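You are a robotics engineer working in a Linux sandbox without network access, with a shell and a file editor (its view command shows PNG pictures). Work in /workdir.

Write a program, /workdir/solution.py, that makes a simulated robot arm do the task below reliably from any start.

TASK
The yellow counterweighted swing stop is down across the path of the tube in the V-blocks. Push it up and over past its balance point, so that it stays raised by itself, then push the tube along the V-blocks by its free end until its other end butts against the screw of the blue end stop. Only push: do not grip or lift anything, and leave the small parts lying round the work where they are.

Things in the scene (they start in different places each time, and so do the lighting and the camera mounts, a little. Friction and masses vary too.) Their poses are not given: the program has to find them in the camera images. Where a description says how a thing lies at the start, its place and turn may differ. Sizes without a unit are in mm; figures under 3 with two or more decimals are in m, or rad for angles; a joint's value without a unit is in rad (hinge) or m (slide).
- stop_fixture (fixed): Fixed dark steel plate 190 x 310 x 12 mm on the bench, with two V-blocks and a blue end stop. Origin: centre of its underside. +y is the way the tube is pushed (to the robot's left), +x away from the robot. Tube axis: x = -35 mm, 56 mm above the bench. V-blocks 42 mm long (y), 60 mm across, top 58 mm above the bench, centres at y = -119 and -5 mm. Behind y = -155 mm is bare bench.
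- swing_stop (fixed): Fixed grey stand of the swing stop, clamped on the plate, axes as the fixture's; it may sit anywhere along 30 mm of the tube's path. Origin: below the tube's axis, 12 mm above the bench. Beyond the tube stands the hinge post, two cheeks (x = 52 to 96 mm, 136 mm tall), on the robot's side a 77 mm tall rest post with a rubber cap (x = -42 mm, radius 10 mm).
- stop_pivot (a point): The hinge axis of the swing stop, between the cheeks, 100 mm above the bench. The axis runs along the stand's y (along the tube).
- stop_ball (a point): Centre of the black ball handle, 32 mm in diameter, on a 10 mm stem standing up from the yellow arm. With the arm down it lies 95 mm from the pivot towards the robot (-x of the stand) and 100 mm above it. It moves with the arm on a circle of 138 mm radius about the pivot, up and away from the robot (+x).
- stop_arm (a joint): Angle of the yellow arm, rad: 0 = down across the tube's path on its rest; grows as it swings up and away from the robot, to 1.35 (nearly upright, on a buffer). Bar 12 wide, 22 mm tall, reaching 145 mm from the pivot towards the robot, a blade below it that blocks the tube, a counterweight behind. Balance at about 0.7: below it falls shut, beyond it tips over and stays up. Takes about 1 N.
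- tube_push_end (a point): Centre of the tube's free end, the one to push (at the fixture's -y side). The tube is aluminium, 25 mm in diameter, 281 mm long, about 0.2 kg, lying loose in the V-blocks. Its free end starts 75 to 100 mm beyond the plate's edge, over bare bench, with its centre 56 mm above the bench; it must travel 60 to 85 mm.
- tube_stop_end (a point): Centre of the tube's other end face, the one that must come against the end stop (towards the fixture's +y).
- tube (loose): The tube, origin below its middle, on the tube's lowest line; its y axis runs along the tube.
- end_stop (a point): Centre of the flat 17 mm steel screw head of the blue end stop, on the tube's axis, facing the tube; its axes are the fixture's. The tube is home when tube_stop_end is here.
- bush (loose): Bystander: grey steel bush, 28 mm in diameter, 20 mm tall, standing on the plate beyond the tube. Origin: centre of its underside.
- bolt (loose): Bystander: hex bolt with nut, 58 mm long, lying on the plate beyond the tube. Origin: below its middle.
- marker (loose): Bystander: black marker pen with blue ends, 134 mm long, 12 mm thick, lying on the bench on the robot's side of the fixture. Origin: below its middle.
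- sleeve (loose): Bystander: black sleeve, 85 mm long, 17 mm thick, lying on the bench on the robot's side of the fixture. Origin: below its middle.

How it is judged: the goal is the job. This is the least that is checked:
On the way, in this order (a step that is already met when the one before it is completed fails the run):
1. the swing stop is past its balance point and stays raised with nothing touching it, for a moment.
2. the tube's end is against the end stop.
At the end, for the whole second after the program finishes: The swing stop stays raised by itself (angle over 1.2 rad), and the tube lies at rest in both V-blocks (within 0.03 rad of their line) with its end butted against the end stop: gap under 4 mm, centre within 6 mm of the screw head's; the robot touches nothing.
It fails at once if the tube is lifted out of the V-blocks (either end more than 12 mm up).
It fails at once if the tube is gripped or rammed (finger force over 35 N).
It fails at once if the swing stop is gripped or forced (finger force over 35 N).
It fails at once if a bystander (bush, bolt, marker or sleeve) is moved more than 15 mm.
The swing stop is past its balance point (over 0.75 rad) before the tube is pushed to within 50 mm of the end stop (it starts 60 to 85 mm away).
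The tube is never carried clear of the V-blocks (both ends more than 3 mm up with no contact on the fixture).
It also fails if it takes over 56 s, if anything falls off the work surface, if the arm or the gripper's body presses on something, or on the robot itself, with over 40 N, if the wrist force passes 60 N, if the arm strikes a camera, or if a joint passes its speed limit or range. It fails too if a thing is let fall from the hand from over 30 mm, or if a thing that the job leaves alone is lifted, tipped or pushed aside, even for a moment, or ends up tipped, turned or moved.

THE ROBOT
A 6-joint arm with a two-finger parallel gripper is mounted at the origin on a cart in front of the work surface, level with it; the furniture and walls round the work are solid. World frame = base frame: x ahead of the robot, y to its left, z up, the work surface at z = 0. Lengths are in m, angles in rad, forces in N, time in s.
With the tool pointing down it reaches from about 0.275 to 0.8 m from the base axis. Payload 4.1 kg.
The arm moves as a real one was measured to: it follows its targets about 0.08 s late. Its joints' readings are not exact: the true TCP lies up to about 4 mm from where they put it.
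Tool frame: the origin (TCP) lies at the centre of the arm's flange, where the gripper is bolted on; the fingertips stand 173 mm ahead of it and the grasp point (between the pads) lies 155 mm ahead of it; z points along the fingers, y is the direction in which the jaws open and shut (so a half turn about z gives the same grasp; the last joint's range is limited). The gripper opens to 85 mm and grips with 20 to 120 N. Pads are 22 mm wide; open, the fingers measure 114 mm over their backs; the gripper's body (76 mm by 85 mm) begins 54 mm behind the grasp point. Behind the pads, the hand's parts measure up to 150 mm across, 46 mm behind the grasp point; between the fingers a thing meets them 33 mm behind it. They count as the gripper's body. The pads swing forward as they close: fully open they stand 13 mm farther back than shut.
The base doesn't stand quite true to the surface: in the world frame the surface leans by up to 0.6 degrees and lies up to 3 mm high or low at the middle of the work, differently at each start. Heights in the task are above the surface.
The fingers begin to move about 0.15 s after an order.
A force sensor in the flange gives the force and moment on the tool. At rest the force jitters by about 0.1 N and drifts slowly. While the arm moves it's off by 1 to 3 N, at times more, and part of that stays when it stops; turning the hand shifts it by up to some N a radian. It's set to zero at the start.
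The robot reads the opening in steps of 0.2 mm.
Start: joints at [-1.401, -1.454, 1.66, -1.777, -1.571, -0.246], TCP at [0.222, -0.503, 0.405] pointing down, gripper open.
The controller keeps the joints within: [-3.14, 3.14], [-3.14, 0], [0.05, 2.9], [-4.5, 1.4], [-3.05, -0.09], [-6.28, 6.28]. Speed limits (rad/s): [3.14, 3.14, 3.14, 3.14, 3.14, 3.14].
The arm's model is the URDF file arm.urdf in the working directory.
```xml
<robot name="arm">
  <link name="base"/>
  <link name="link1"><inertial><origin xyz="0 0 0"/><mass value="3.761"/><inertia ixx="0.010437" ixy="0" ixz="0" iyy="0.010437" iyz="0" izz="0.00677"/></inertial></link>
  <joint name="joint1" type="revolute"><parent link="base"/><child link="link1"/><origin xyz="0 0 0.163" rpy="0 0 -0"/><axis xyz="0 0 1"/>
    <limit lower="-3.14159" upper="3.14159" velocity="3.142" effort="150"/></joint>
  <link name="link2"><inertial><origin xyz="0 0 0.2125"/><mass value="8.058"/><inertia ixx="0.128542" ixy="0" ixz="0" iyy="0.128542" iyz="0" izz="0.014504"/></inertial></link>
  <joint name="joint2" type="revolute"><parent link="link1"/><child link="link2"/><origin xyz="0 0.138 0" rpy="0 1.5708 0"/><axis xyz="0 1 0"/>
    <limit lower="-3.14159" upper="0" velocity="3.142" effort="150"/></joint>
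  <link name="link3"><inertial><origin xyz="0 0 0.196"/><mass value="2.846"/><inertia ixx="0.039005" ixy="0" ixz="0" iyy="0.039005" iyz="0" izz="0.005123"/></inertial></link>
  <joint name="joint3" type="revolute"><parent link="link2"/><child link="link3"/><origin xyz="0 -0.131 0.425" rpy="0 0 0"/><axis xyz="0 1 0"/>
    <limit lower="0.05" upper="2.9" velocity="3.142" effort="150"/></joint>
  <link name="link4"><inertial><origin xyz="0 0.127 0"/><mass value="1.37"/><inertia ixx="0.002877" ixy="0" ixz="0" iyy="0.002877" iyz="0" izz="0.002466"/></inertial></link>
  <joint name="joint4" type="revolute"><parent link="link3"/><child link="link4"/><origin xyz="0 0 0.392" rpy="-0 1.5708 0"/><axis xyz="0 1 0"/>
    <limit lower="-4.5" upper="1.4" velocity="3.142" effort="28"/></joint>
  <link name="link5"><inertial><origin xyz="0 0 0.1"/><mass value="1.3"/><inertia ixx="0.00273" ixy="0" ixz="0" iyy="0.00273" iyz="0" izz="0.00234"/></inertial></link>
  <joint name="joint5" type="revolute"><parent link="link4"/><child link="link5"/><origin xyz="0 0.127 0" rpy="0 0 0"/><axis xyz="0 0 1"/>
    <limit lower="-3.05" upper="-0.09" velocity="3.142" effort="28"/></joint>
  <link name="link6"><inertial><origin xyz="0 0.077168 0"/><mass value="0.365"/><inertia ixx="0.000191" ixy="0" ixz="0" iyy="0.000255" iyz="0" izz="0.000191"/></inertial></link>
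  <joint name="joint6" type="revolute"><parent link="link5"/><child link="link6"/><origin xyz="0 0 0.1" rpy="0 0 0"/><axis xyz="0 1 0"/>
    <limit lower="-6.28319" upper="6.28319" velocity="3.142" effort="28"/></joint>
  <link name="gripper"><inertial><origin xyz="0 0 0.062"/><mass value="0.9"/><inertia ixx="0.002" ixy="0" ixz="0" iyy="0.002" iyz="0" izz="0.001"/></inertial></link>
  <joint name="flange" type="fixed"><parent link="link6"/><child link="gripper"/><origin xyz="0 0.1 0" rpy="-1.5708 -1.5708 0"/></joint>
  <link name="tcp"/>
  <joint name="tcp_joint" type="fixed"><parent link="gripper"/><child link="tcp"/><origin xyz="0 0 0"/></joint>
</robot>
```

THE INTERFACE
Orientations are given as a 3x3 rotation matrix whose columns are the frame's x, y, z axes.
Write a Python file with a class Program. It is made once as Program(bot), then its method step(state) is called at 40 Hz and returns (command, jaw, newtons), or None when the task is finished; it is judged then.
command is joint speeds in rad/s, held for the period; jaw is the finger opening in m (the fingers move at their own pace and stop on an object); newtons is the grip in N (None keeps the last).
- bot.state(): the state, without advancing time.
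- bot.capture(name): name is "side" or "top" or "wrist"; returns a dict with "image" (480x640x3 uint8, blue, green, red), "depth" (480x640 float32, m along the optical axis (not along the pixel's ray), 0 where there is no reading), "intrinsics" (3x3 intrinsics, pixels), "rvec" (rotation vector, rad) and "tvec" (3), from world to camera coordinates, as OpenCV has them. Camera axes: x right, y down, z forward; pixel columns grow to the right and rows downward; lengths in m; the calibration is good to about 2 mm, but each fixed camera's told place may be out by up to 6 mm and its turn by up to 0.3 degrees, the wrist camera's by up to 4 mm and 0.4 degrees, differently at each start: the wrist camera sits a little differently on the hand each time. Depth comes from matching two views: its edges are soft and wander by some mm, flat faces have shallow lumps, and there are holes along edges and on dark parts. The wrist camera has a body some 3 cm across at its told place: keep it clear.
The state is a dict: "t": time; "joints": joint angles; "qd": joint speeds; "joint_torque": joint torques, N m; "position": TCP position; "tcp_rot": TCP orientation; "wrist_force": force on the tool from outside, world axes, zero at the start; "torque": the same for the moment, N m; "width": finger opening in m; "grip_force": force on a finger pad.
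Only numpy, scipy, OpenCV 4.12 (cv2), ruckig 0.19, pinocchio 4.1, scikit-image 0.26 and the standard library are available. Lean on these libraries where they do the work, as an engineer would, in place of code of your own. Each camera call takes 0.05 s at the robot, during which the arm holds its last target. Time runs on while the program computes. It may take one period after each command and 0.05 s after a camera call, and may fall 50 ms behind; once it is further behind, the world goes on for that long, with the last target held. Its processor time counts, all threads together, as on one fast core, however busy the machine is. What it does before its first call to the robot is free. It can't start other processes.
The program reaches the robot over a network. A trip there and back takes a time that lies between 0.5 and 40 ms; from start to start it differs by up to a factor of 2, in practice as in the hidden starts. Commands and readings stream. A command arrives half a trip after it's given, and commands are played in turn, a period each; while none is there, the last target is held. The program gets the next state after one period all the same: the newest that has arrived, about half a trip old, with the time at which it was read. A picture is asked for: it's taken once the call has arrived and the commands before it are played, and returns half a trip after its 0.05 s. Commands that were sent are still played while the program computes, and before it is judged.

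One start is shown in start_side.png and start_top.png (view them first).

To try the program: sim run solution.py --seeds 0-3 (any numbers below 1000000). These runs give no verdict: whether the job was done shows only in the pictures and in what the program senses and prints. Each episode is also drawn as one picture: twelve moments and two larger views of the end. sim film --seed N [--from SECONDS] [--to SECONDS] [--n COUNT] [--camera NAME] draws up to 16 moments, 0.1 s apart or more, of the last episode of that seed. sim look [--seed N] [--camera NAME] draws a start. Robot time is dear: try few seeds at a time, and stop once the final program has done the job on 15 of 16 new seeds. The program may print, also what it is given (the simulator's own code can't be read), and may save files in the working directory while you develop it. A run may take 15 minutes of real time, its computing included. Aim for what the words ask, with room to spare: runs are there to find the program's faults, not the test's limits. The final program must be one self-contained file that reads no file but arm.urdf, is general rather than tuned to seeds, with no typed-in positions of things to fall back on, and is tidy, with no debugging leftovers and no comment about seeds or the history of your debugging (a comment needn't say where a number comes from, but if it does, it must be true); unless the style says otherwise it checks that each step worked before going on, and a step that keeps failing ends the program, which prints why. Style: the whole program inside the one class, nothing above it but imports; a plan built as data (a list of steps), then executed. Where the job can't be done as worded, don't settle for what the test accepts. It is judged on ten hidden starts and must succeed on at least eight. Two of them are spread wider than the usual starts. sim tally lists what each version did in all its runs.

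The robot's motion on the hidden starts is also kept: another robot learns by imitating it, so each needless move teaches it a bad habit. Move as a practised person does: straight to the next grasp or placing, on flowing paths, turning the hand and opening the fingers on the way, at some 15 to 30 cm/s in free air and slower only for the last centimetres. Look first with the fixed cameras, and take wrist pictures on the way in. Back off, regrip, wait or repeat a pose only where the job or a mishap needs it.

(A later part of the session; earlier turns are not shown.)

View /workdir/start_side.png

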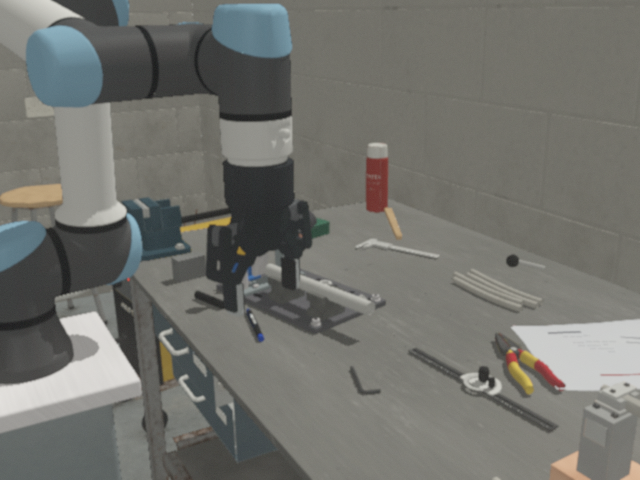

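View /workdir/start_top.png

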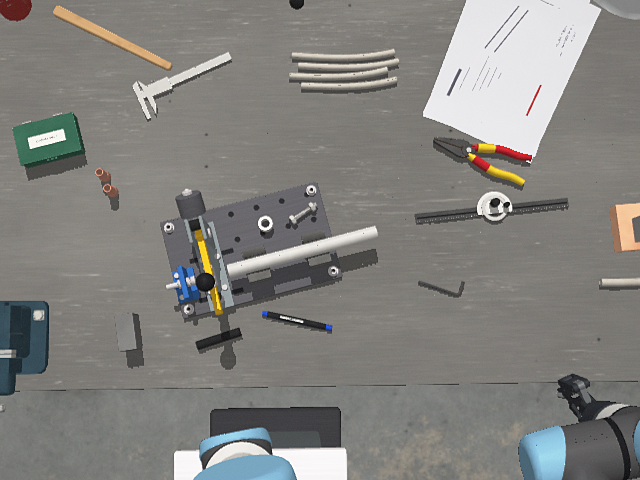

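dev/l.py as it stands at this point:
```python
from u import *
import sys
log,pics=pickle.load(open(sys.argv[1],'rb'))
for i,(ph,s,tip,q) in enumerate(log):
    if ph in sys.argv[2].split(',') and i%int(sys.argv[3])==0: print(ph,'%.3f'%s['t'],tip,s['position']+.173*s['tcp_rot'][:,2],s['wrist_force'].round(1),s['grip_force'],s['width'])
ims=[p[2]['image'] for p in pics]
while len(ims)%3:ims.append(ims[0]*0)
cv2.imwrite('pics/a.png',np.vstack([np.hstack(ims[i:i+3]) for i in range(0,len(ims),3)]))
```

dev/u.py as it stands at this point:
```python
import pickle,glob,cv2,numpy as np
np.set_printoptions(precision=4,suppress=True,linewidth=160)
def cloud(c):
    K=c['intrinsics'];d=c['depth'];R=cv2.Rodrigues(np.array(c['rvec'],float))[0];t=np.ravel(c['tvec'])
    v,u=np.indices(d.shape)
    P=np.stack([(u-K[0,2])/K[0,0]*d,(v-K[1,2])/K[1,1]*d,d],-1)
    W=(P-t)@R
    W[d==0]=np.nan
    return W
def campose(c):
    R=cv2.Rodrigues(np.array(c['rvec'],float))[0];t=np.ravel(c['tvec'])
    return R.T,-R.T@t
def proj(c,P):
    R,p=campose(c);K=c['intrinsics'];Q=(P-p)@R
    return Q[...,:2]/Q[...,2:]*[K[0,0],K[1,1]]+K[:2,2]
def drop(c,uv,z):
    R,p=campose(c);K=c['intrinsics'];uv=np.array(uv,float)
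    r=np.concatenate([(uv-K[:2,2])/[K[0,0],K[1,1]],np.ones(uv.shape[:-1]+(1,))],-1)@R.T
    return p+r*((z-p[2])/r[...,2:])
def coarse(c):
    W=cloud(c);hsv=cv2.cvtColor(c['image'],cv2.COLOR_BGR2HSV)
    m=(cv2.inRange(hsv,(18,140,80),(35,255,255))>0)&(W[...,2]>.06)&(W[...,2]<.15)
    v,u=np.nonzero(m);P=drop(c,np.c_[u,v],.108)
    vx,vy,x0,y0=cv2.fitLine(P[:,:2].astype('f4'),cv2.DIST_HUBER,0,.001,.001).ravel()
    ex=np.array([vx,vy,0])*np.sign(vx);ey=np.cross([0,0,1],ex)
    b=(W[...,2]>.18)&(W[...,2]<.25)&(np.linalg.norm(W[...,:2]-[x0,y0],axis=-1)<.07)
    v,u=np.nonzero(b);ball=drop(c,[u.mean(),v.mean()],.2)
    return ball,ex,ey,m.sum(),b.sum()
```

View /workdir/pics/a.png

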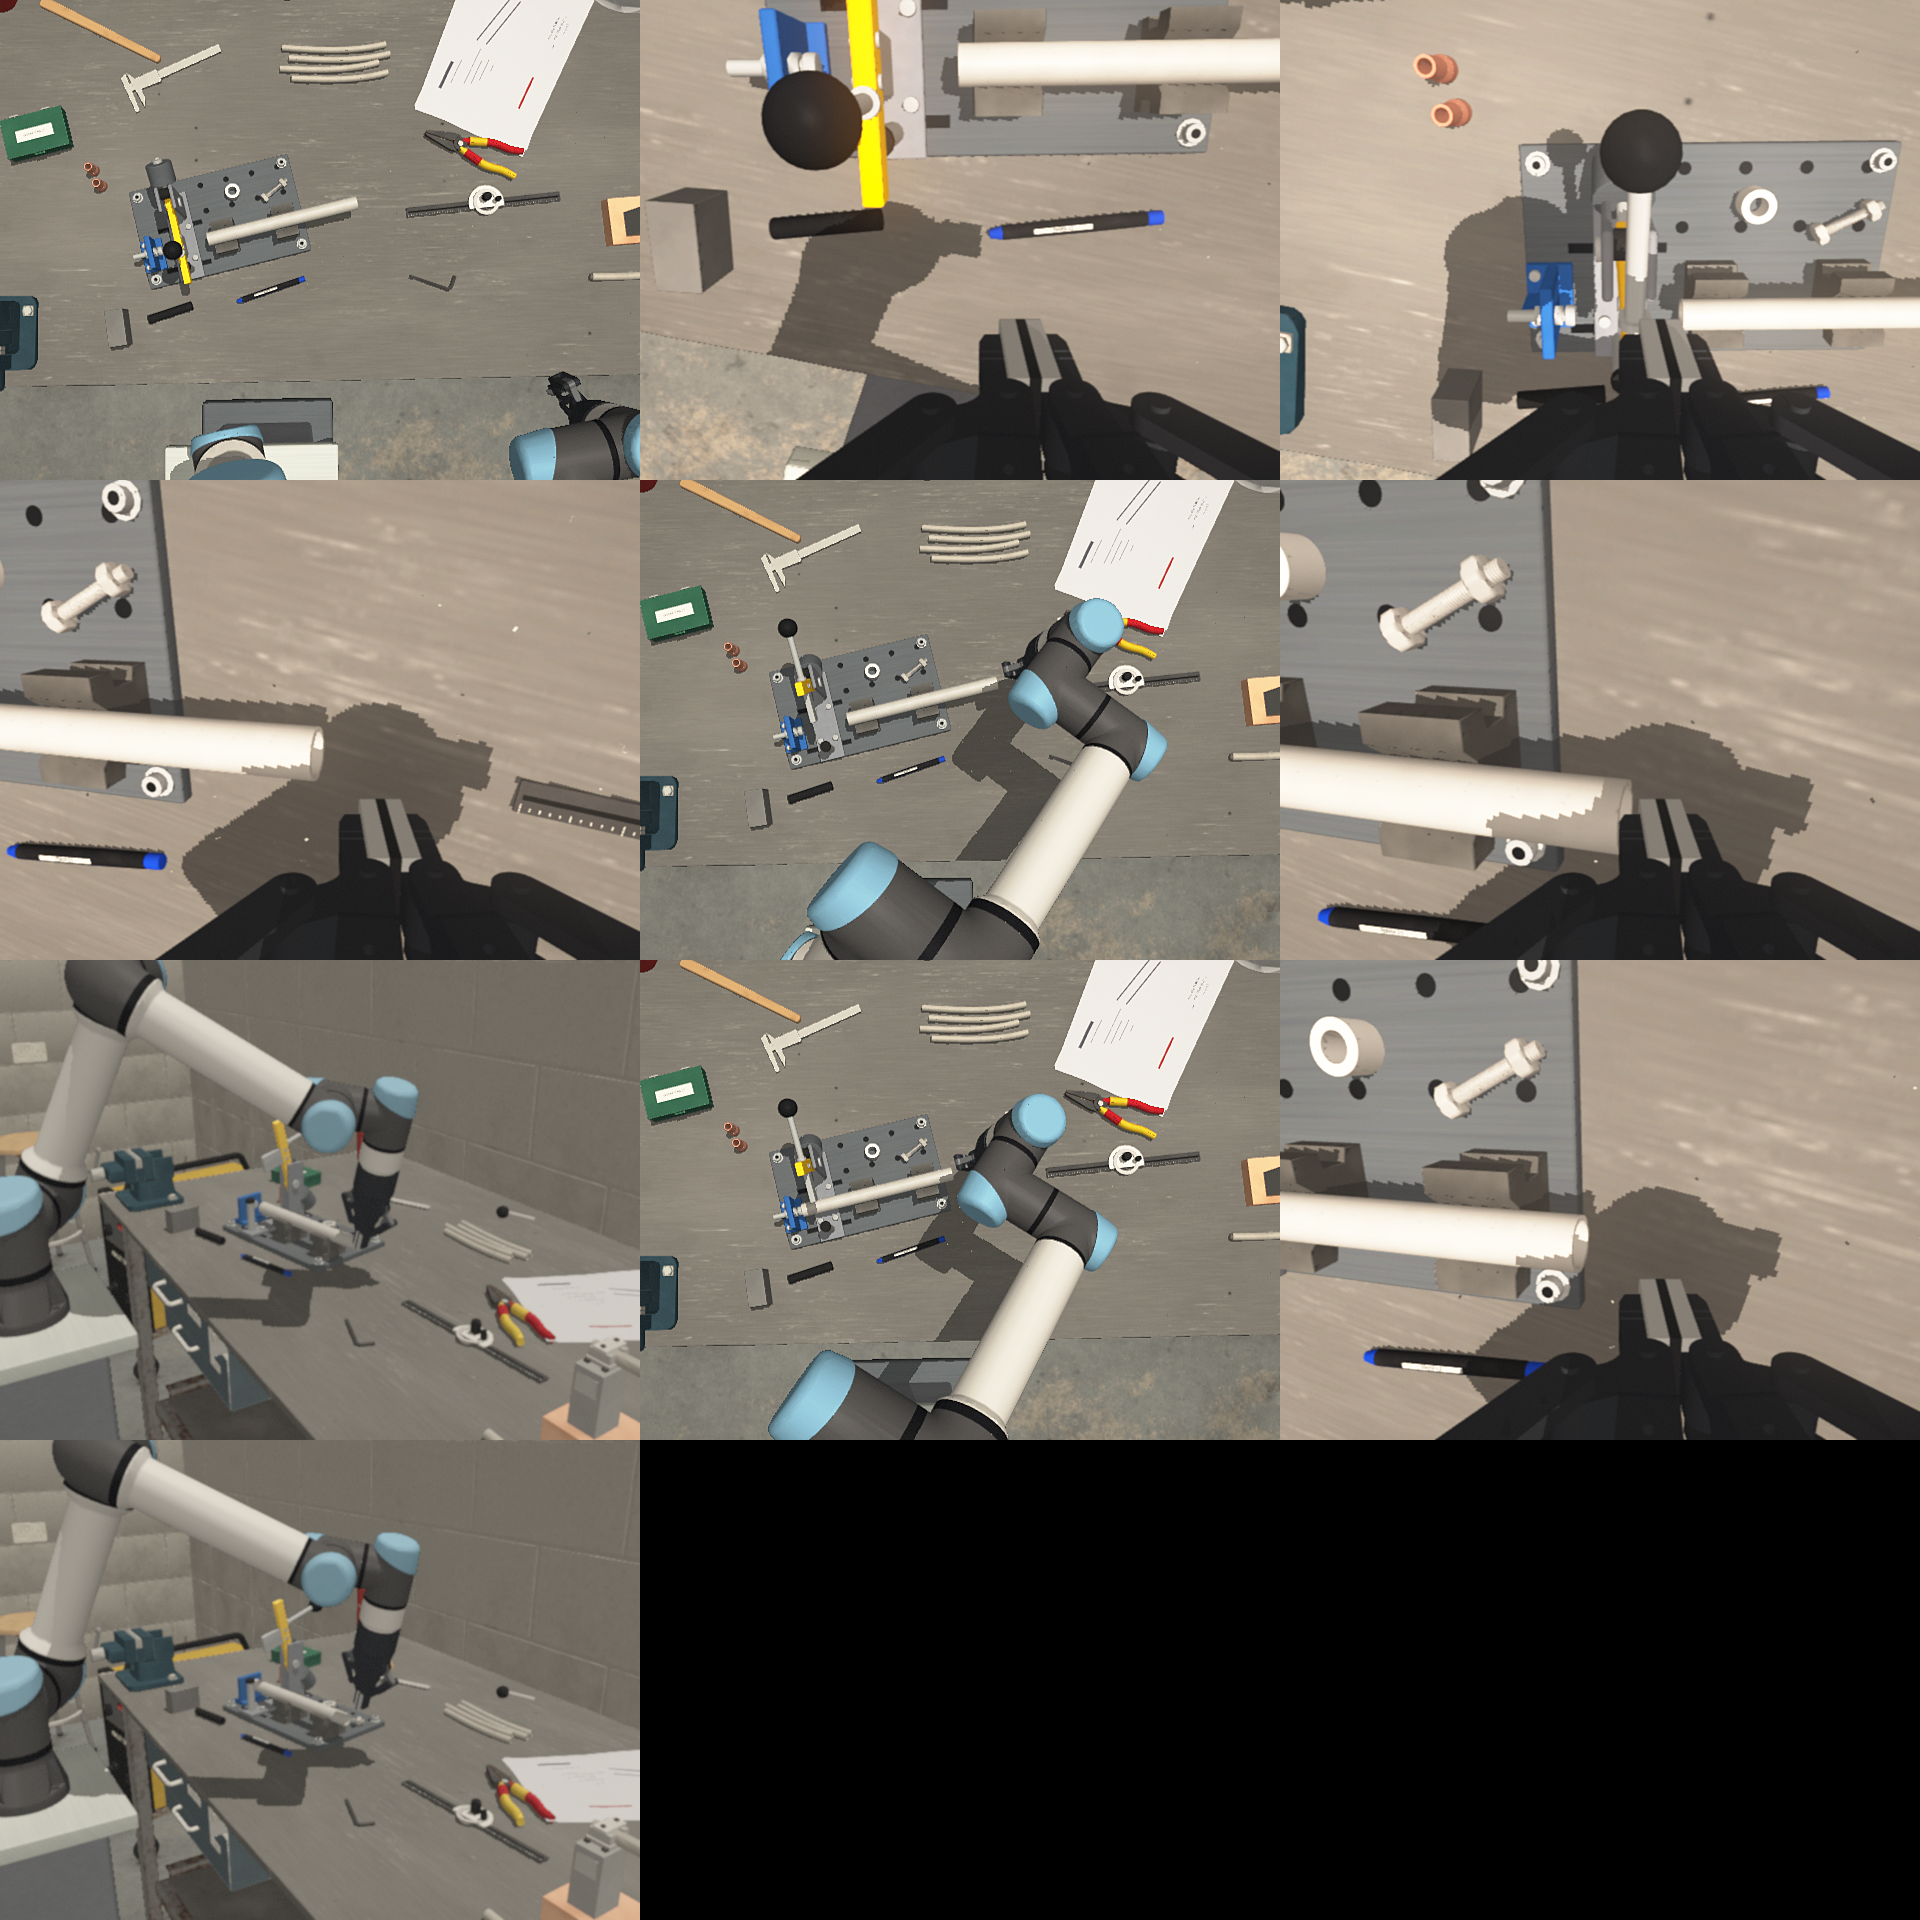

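```bash
cd /workdir; python3 dev/l.py data/e_492_121.pkl push,creep 4 | cut -c1-110;  python3 dev/l.py data/e_492_121.pkl creep,home,back 1 | tail -62 | head -40| cut -c1-110
cat > dev/v3.py <<'E'
from u import *
log,pics=pickle.load(open('data/e_492_121.pkl','rb'))
r=[]
for i,lo,hi in((1,0,.25),(2,0,.25),(3,0,.12),(5,0,.12)):
    c=pics[i][2];z=np.nan_to_num(cloud(c)[...,2],nan=-1)
    im=cv2.applyColorMap(np.clip((z-lo+.01)/(hi-lo)*255,0,255).astype('u1'),cv2.COLORMAP_TURBO);im[z==-1]=0
    im[cv2.Canny(c['image'],60,150)>0]=255
    r.append(im);print(c['depth'][c['depth']>0].min(),pics[i][3]['t'])
cv2.imwrite('pics/b.png',np.vstack([np.hstack(r[:2]),np.hstack(r[2:])]))
cv2.imwrite('pics/a.png',np.hstack([cv2.resize((255*(pics[5][2]['image'][240:480,260:500]/255)**.5).astype('u1'),None,fx=3,fy=3),cv2.resize(pics[4][2]['image'][130:310,110:290],None,fx=4,fy=4,interpolation=cv2.INTER_CUBIC)]))
E
python3 dev/v3.py
```

View /workdir/pics/b.png

View /workdir/pics/a.png

```text
push 7.758 [ 0.5981 -0.2379  0.0919] [ 0.5983 -0.2382  0.098 ] [2.4 5.6 2.3] 0.0 0.0
push 7.858 [ 0.5978 -0.2369  0.082 ] [ 0.5981 -0.2376  0.0887] [2.  6.2 0.3] 0.0 0.0
push 7.958 [ 0.5974 -0.235   0.0723] [ 0.5977 -0.2363  0.0788] [2.6 6.3 0.7] 0.0 0.0
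push 8.058 [ 0.5968 -0.232   0.0632] [ 0.5972 -0.2341  0.0692] [1.6 7.  0.6] 0.0 0.0
push 8.158 [ 0.5956 -0.2268  0.0561] [ 0.5964 -0.2305  0.0606] [2.8 6.  0. ] 0.0 0.0
push 8.258 [ 0.5939 -0.2196  0.0533] [ 0.5949 -0.2244  0.0548] [ 1.8  5.8 -0.2] 0.0 0.0
push 8.358 [ 0.5924 -0.213   0.053 ] [ 0.5933 -0.2173  0.053 ] [ 1.9  5.9 -0. ] 0.0 0.0
push 8.458 [ 0.5911 -0.2074  0.053 ] [ 0.592  -0.2111  0.053 ] [2.3 5.8 0.3] 0.5887878639623523 -0.0
push 8.558 [ 0.5899 -0.2023  0.053 ] [ 0.5907 -0.2057  0.0531] [2.1 5.4 0.2] 0.36111969966441393 -0.0
push 8.658 [ 0.5888 -0.1975  0.053 ] [ 0.5896 -0.2008  0.053 ] [2.  5.3 0.1] 0.3999621234834194 -0.0
push 8.758 [ 0.5877 -0.1928  0.053 ] [ 0.5885 -0.196   0.0531] [2.6 5.4 0.3] 0.402301331050694 -0.0
push 8.858 [ 0.5866 -0.188   0.053 ] [ 0.5874 -0.1913  0.0531] [2.2 4.9 0.6] 0.40688751731067896 -0.0
push 8.958 [ 0.5854 -0.1831  0.053 ] [ 0.5863 -0.1865  0.0531] [2.  5.4 0.1] 0.4107449948787689 -0.0
push 9.058 [ 0.5842 -0.1778  0.053 ] [ 0.5851 -0.1815  0.053 ] [2.8 5.1 0.2] 0.4125346289947629 -0.0
push 9.158 [ 0.583  -0.1724  0.053 ] [ 0.5838 -0.1761  0.053 ] [2.4 5.1 0.7] 0.41320519521832466 -0.0
push 9.258 [ 0.5817 -0.1667  0.053 ] [ 0.5826 -0.1706  0.053 ] [2.4 5.5 0.5] 0.4130480485036969 -0.0
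push 9.358 [ 0.5803 -0.1609  0.053 ] [ 0.5812 -0.1649  0.053 ] [2.3 4.9 0.4] 0.41204325389117 -0.0
push 9.458 [ 0.5794 -0.1571  0.053 ] [ 0.58   -0.1594  0.0531] [ 2.3  6.  -0.1] 0.349635339807719 -0.0
creep 9.558 [ 0.5794 -0.1571  0.053 ] [ 0.5795 -0.1573  0.0531] [2.7 5.7 0.7] 0.39190239273011684 -0.0
creep 9.658 [ 0.5794 -0.1571  0.053 ] [ 0.5795 -0.1572  0.0531] [2.3 5.4 0.8] 0.348624677862972 -0.0
creep 9.867 [ 0.5794 -0.157   0.053 ] [ 0.5795 -0.1572  0.0531] [2.6 5.5 0.6] 0.2870447072200477 -0.0
creep 9.967 [ 0.5792 -0.1561  0.053 ] [ 0.5794 -0.1568  0.0531] [2.4 5.1 0.4] 0.4481963440775871 -0.0
creep 10.067 [ 0.579  -0.1551  0.053 ] [ 0.5792 -0.1559  0.053 ] [2.6 5.3 0.5] 0.4385417187586427 -0.0
creep 10.167 [ 0.5787 -0.1542  0.053 ] [ 0.5789 -0.1549  0.0531] [2.6 5.3 1. ] 0.43592254165560007 -0.0
creep 10.267 [ 0.5785 -0.1532  0.053 ] [ 0.5787 -0.154   0.0531] [2.8 5.1 0.5] 0.4358554445207119 -0.0
creep 10.367 [ 0.5783 -0.1522  0.053 ] [ 0.5785 -0.153   0.0531] [2.5 5.1 0.5] 0.4356748145073652 -0.0
creep 10.467 [ 0.5781 -0.1512  0.053 ] [ 0.5783 -0.152   0.0531] [2.7 5.2 0.6] 0.4360876651480794 -0.0
creep 10.567 [ 0.5778 -0.1503  0.053 ] [ 0.5781 -0.151   0.0531] [2.6 5.4 0.4] 0.43622347991913557 -0.0
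creep 10.667 [ 0.5776 -0.1493  0.053 ] [ 0.5778 -0.1501  0.0531] [2.5 5.3 0.6] 0.4362441971898079 -0.0
creep 10.767 [ 0.5774 -0.1483  0.053 ] [ 0.5776 -0.1491  0.0531] [2.6 5.1 0.4] 0.43627234641462564 -0.0
creep 10.867 [ 0.5772 -0.1474  0.053 ] [ 0.5774 -0.1481  0.0531] [2.5 5.3 0.5] 0.4362941673025489 -0.0
creep 10.967 [ 0.5769 -0.1464  0.053 ] [ 0.5771 -0.1472  0.0531] [2.6 5.3 0.6] 0.4364738194271922 -0.0
creep 11.067 [ 0.5767 -0.1454  0.053 ] [ 0.5769 -0.1461  0.053 ] [2.6 5.4 0.6] 0.43651157990098 -0.0
creep 11.167 [ 0.5765 -0.1444  0.053 ] [ 0.5767 -0.1452  0.0531] [2.8 5.  0.5] 0.4362931754440069 -0.0
creep 11.267 [ 0.5763 -0.1435  0.053 ] [ 0.5764 -0.1442  0.053 ] [2.6 5.1 0.3] 0.43691055849194527 -0.0
creep 11.367 [ 0.576  -0.1425  0.053 ] [ 0.5762 -0.1433  0.0531] [2.8 5.2 0.6] 0.437018615193665 -0.0
creep 11.467 [ 0.5758 -0.1415  0.053 ] [ 0.576  -0.1423  0.0531] [2.9 5.1 0.4] 0.4370368318632245 -0.0
creep 11.567 [ 0.5756 -0.1406  0.053 ] [ 0.5758 -0.1413  0.0531] [2.6 5.1 0.2] 0.43730264995247126 -0.0
creep 11.667 [ 0.5754 -0.1396  0.053 ] [ 0.5756 -0.1403  0.0531] [2.5 4.8 0.2] 0.43719012290239334 -0.0
creep 11.767 [ 0.5751 -0.1386  0.053 ] [ 0.5754 -0.1394  0.0531] [2.6 5.2 0.4] 0.43540867511183023 -0.0
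creep 11.867 [ 0.5749 -0.1376  0.053 ] [ 0.5751 -0.1384  0.053 ] [2.4 5.  0.4] 0.4354204097762704 -0.0
creep 11.967 [ 0.5747 -0.1367  0.053 ] [ 0.5749 -0.1374  0.0531] [2.7 4.8 0.5] 0.43545089196413755 -0.0
creep 12.067 [ 0.5745 -0.1357  0.053 ] [ 0.5746 -0.1365  0.0531] [2.7 4.8 0.5] 0.4355821665376425 -0.0
creep 12.167 [ 0.5742 -0.1347  0.053 ] [ 0.5744 -0.1355  0.0531] [2.5 5.1 0.4] 0.4356675362214446 -0.0
creep 12.267 [ 0.574  -0.1337  0.053 ] [ 0.5742 -0.1345  0.0531] [2.6 5.3 0.4] 0.4358064103871584 -0.0
creep 12.367 [ 0.5738 -0.1328  0.053 ] [ 0.574  -0.1336  0.0531] [2.4 5.1 0.5] 0.4359372379258275 -0.0
creep 12.467 [ 0.5736 -0.1318  0.053 ] [ 0.5738 -0.1326  0.0531] [2.5 5.2 0.9] 0.4341972665861249 -0.0
creep 12.567 [ 0.5733 -0.1308  0.053 ] [ 0.5735 -0.1316  0.0531] [2.5 5.3 0.9] 0.43398070614784956 -0.0
creep 12.667 [ 0.5731 -0.1299  0.053 ] [ 0.5734 -0.1308  0.0531] [3.2 2.1 0.9] 2.1431663632392883 -0.0
creep 12.392 [ 0.5737 -0.1325  0.053 ] [ 0.5739 -0.1333  0.0531] [2.7 5.  0.5] 0.4342711251229048 -0.0
creep 12.417 [ 0.5737 -0.1323  0.053 ] [ 0.5738 -0.1331  0.053 ] [2.4 4.9 0.9] 0.4327079840004444 -0.0
creep 12.442 [ 0.5736 -0.132   0.053 ] [ 0.5738 -0.1328  0.0531] [2.6 5.  0.9] 0.4340778663754463 -0.0
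creep 12.467 [ 0.5736 -0.1318  0.053 ] [ 0.5738 -0.1326  0.0531] [2.5 5.2 0.9] 0.4341972665861249 -0.0
creep 12.492 [ 0.5735 -0.1316  0.053 ] [ 0.5737 -0.1323  0.0531] [2.4 5.3 1. ] 0.4341446701437235 -0.0
creep 12.517 [ 0.5734 -0.1313  0.053 ] [ 0.5736 -0.1321  0.053 ] [2.2 5.4 1.1] 0.43418203946202993 -0.0
creep 12.542 [ 0.5734 -0.1311  0.053 ] [ 0.5736 -0.1318  0.0531] [2.3 5.2 0.8] 0.4336924944072962 -0.0
creep 12.567 [ 0.5733 -0.1308  0.053 ] [ 0.5735 -0.1316  0.0531] [2.5 5.3 0.9] 0.43398070614784956 -0.0
creep 12.592 [ 0.5733 -0.1306  0.053 ] [ 0.5734 -0.1313  0.0531] [2.6 5.7 0.9] 0.4340062150731683 -0.0
creep 12.617 [ 0.5732 -0.1303  0.053 ] [ 0.5734 -0.1311  0.053 ] [2.6 5.4 1. ] 0.4341701092198491 -0.0
creep 12.642 [ 0.5732 -0.1301  0.053 ] [ 0.5734 -0.1309  0.0531] [2.7 4.1 1. ] 1.242579035460949 -0.0
creep 12.667 [ 0.5731 -0.1299  0.053 ] [ 0.5734 -0.1308  0.0531] [3.2 2.1 0.9] 2.1431663632392883 -0.0
creep 12.692 [ 0.5731 -0.1296  0.053 ] [ 0.5733 -0.1307  0.0531] [3.4 0.9 0.6] 2.848387900739908 -0.0
creep 12.717 [ 0.573  -0.1294  0.053 ] [ 0.5733 -0.1306  0.0532] [ 3.7 -0.8  0.2] 3.6033523455262184 -0.0
home 12.742 [ 0.573  -0.1294  0.053 ] [ 0.5733 -0.1305  0.0532] [ 4.1 -2.3  0. ] 4.339996464550495 -0.0
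home 12.767 [ 0.573  -0.1294  0.053 ] [ 0.5733 -0.1305  0.0532] [ 4.2 -3.  -0.1] 4.747619591653347 -0.0
home 12.792 [ 0.573  -0.1294  0.053 ] [ 0.5733 -0.1305  0.0532] [ 4.3 -3.  -0.3] 4.832797721028328 -0.0
home 12.817 [ 0.573  -0.1294  0.053 ] [ 0.5733 -0.1305  0.0532] [ 4.4 -3.1 -0.3] 4.826848357915878 -0.0
home 12.842 [ 0.573  -0.1294  0.053 ] [ 0.5733 -0.1305  0.0533] [ 4.4 -3.  -0.5] 4.798157773911953 -0.0
home 12.867 [ 0.573  -0.1294  0.053 ] [ 0.5733 -0.1305  0.0532] [ 4.3 -3.1 -0.4] 4.769436456263065 -0.0
home 12.892 [ 0.573  -0.1294  0.053 ] [ 0.5732 -0.1305  0.0532] [ 4.4 -3.1 -0.5] 4.747316390275955 -0.0
home 12.917 [ 0.573  -0.1294  0.053 ] [ 0.5733 -0.1305  0.0533] [ 4.2 -2.9 -0.2] 4.730466082692146 -0.0
home 12.942 [ 0.573  -0.1294  0.053 ] [ 0.5732 -0.1305  0.0532] [ 4.4 -3.  -0.3] 4.718906991183758 -0.0
home 12.967 [ 0.573  -0.1294  0.053 ] [ 0.5733 -0.1305  0.0532] [ 4.4 -2.9 -0.4] 4.711722135543823 -0.0
home 12.992 [ 0.573  -0.1294  0.053 ] [ 0.5733 -0.1305  0.0532] [ 4.5 -2.8 -0.3] 4.706013277173042 -0.0
back 13.017 [ 0.573  -0.1295  0.053 ] [ 0.5733 -0.1305  0.0532] [ 4.4 -3.  -0.4] 4.699250757694244 -0.0
back 13.042 [ 0.5732 -0.1301  0.053 ] [ 0.5732 -0.1306  0.0532] [ 4.2 -2.3 -0.3] 4.475947134196758 -0.0
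back 13.067 [ 0.5734 -0.1309  0.0531] [ 0.5733 -0.1307  0.0532] [ 3.9 -0.7 -0.3] 3.6928049102425575 -0.0
back 13.092 [ 0.5736 -0.1321  0.0532] [ 0.5733 -0.1309  0.0532] [ 3.1  3.1 -0.3] 1.9557329267263412 -0.0
back 13.117 [ 0.574  -0.1336  0.0535] [ 0.5734 -0.1312  0.0532] [2.  7.1 0.3] 0.05422458692919463 -0.0
back 13.142 [ 0.5744 -0.1354  0.0541] [ 0.5735 -0.1318  0.0533] [1.8 7.5 0.4] 0.0 -0.0
back 13.167 [ 0.5749 -0.1375  0.0549] [ 0.5738 -0.1329  0.0535] [1.8 7.5 0.3] 0.0 -0.0
back 13.192 [ 0.5754 -0.1395  0.0562] [ 0.5741 -0.1344  0.0539] [ 1.7  7.2 -0.2] 0.0 0.0
back 13.217 [ 0.5758 -0.1414  0.0576] [ 0.5745 -0.1362  0.0546] [2.6 6.6 0.2] 0.0 0.0
back 13.242 [ 0.5762 -0.1432  0.0592] [ 0.5749 -0.1381  0.0555] [ 2.6  6.8 -0.3] 0.0 0.0
back 13.267 [ 0.5766 -0.1448  0.061 ] [ 0.5754 -0.14    0.0568] [ 2.6  7.1 -0.4] 0.0 0.0
back 13.292 [ 0.5769 -0.1463  0.0629] [ 0.5758 -0.1418  0.0582] [ 2.4  6.8 -0.2] 0.0 0.0
back 13.317 [ 0.5772 -0.1477  0.0648] [ 0.5762 -0.1435  0.0598] [ 2.5  6.9 -0.2] 0.0 0.0
back 13.342 [ 0.5775 -0.1489  0.0669] [ 0.5766 -0.1451  0.0616] [ 2.6  6.2 -0.3] 0.0 0.0
back 13.367 [ 0.5778 -0.1501  0.069 ] [ 0.577  -0.1466  0.0635] [2.4 6.5 0.1] 0.0 0.0
0.08012368 2.65
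0.080005065 5.75
0.08013946 7.6083
0.080189176 9.7833
```

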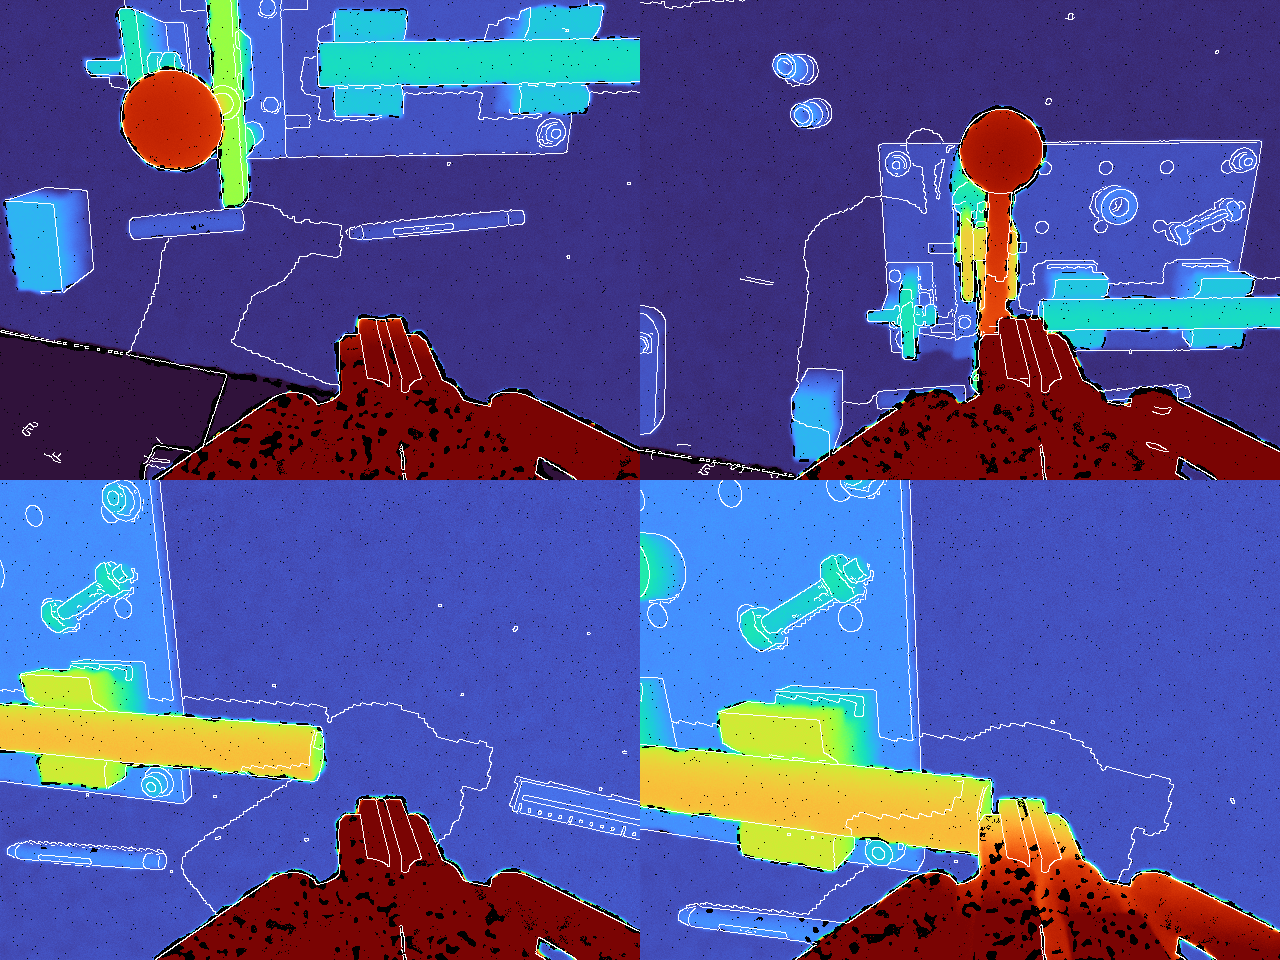

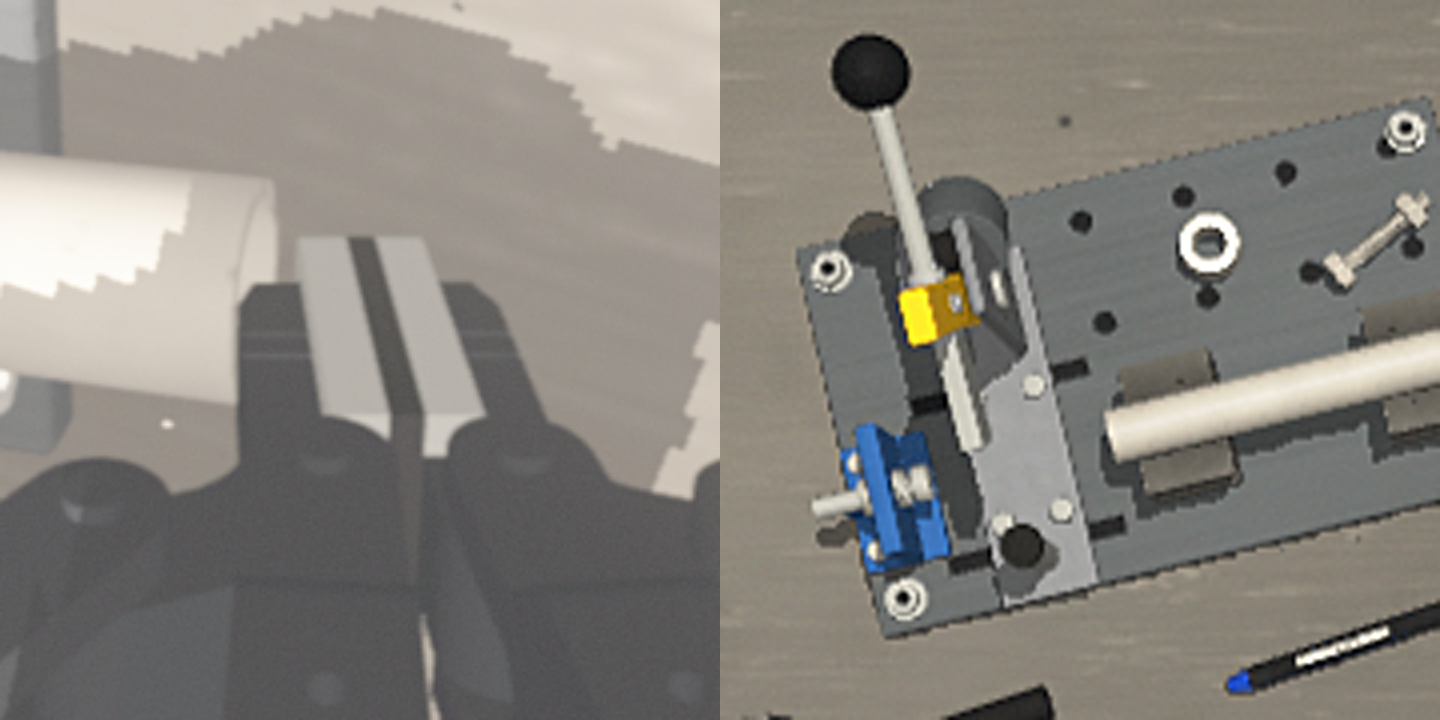

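```bash
cd /workdir; cat > dev/v4.py <<'E'
from u import *
from scipy.optimize import least_squares
log,pics=pickle.load(open('data/e_492_121.pkl','rb'))
ball=np.array([.49216,.12186,.2]);end=np.array([.58802,-.19415,.056])
ph,s,tip,q=[l for l in log if l[0]=='swing'][0];A=s['tcp_rot']@np.diag([1,-1,-1])
def sph(c,g):
    W=cloud(c).reshape(-1,3);P=W[(np.linalg.norm(W-g,axis=1)<.035)&(W[:,2]>g[2]-.008)]
    r=least_squares(lambda x:np.linalg.norm(P-x,axis=1)-.016,g,loss='cauchy',f_scale=.001)
    r2=least_squares(lambda x:np.linalg.norm(P-x[:3],axis=1)-x[3],[*r.x,.016],loss='cauchy',f_scale=.001)
    print('ball',A.T@(r.x-ball),len(P),np.median(abs(r.fun)),'free',A.T@(r2.x[:3]-ball),r2.x[3]);return r.x
b=sph(pics[1][2],ball);b2=sph(pics[2][2],ball+A@[.165,0,.018])
d=A.T@(b2-b)+[-.095,0,.1];print(np.hypot(d[0],d[2]),np.arctan2(d[2],-d[0])-.811)
def cyl(c,y0,y1):
    L=(cloud(c).reshape(-1,3)-end)@A;P=L[(abs(L[:,0])<.03)&(L[:,1]>y0)&(L[:,1]<y1)&(L[:,2]>.002)&(L[:,2]<.025)]
    r=least_squares(lambda x:np.hypot(P[:,0]-x[0],P[:,2]-x[1])-.0125,[0,0],loss='cauchy',f_scale=.001)
    Q=P[abs(r.fun)<.002]
    print('tube',r.x,len(P),len(Q),np.percentile(Q[:,1],[0,.5,1,2,98,99,99.5,100]))
cyl(pics[1][2],.24,.3);cyl(pics[2][2],.24,.3);cyl(pics[3][2],-.03,.06);cyl(pics[8][2],.05,.14);cyl(pics[2][2],.35,.372)
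print('ball rel end',A.T@(b-end))
for ph,s,tip,q in log:
    if ph=='push' and .0<s['grip_force']: print('touch',A.T@(s['position']+.173*s['tcp_rot'][:,2]-end));break
for ph,s,tip,q in log:
    if ph=='creep' and 1<s['grip_force']: print('home',A.T@(s['position']+.173*s['tcp_rot'][:,2]-end));break
r=[]
for i,z in((2,.056),(2,.018),(4,.056),(4,.018)):
    X,Y=np.meshgrid(np.arange(.05,-.05,-.00025),np.arange(.43,.26,-.00025),indexing='ij')
    c=pics[i][2];P=end*[1,1,0]+np.stack([X,Y,0*X+z],-1)@A.T
    im=cv2.remap(c['image'],proj(c,P).astype('f4'),None,cv2.INTER_CUBIC);im[-15:,::40]=(0,0,255);r.append(im)
cv2.imwrite('pics/a.png',np.vstack([np.hstack(r[:2]),np.hstack(r[2:])]))
c=pics[2][2];L=(cloud(c)-end*[1,1,0])@A;m=cv2.inRange(cv2.cvtColor(c['image'],cv2.COLOR_BGR2HSV),(98,130,40),(120,255,255))>0
P=L[m&(L[...,1]>.3)&(abs(L[...,0])<.05)]
for y in np.arange(.35,.41,.004):
    k=(P[:,1]>y)&(P[:,1]<y+.004)
    if k.sum()>3:print('%.3f'%y,k.sum(),np.percentile(P[k,2],[10,50,90]))
E
python3 dev/v4.py
```

View /workdir/pics/a.png

```text
ball [-0.     -0.006   0.0007] 7293 0.00039576917011520385 free [ 0.0001 -0.0062  0.0015] 0.015352310091826154
ball [ 0.1726 -0.0061  0.0142] 5547 0.0004687016560399257 free [ 0.1726 -0.0061  0.0146] 0.015669876859680215
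0.1374977891802757 1.3591179297432041
tube [0.0033 0.0008] 3540 2456 [0.24   0.2401 0.2404 0.2407 0.2736 0.2742 0.2747 0.2754]
tube [0.0038 0.0002] 1451 1229 [0.24   0.2403 0.2404 0.2407 0.2728 0.2734 0.2735 0.2759]
tube [0.0014 0.0006] 6572 6444 [-0.0057 -0.0051 -0.0049 -0.0044  0.0585  0.0592  0.0596  0.06  ]
tube [0.0014 0.0009] 9307 7136 [0.0509 0.0789 0.0791 0.0796 0.1384 0.1392 0.1396 0.14  ]
tube [ 0.0038 -0.0062] 182 157 [0.36   0.36   0.3601 0.3601 0.3719 0.3719 0.372  0.372 ]
ball rel end [-0.0219  0.3236  0.1446]
touch [-0.     -0.0189 -0.003 ]
home [ 0.      0.0649 -0.0029]
0.362 111 [0.0174 0.0192 0.0206]
0.366 187 [0.0183 0.0195 0.0209]
0.370 275 [0.019  0.0211 0.0381]
0.374 584 [0.0287 0.0644 0.0733]
0.378 466 [0.0427 0.0732 0.0744]
0.382 298 [0.0321 0.0691 0.0732]
0.386 114 [0.0191 0.0369 0.0589]
0.390 108 [0.0185 0.0237 0.0451]
0.394 152 [0.0192 0.0239 0.048 ]
0.398 124 [0.0154 0.0203 0.0432]
0.402 85 [0.0044 0.0104 0.0279]
0.406 4 [0.0174 0.0212 0.0253]
```

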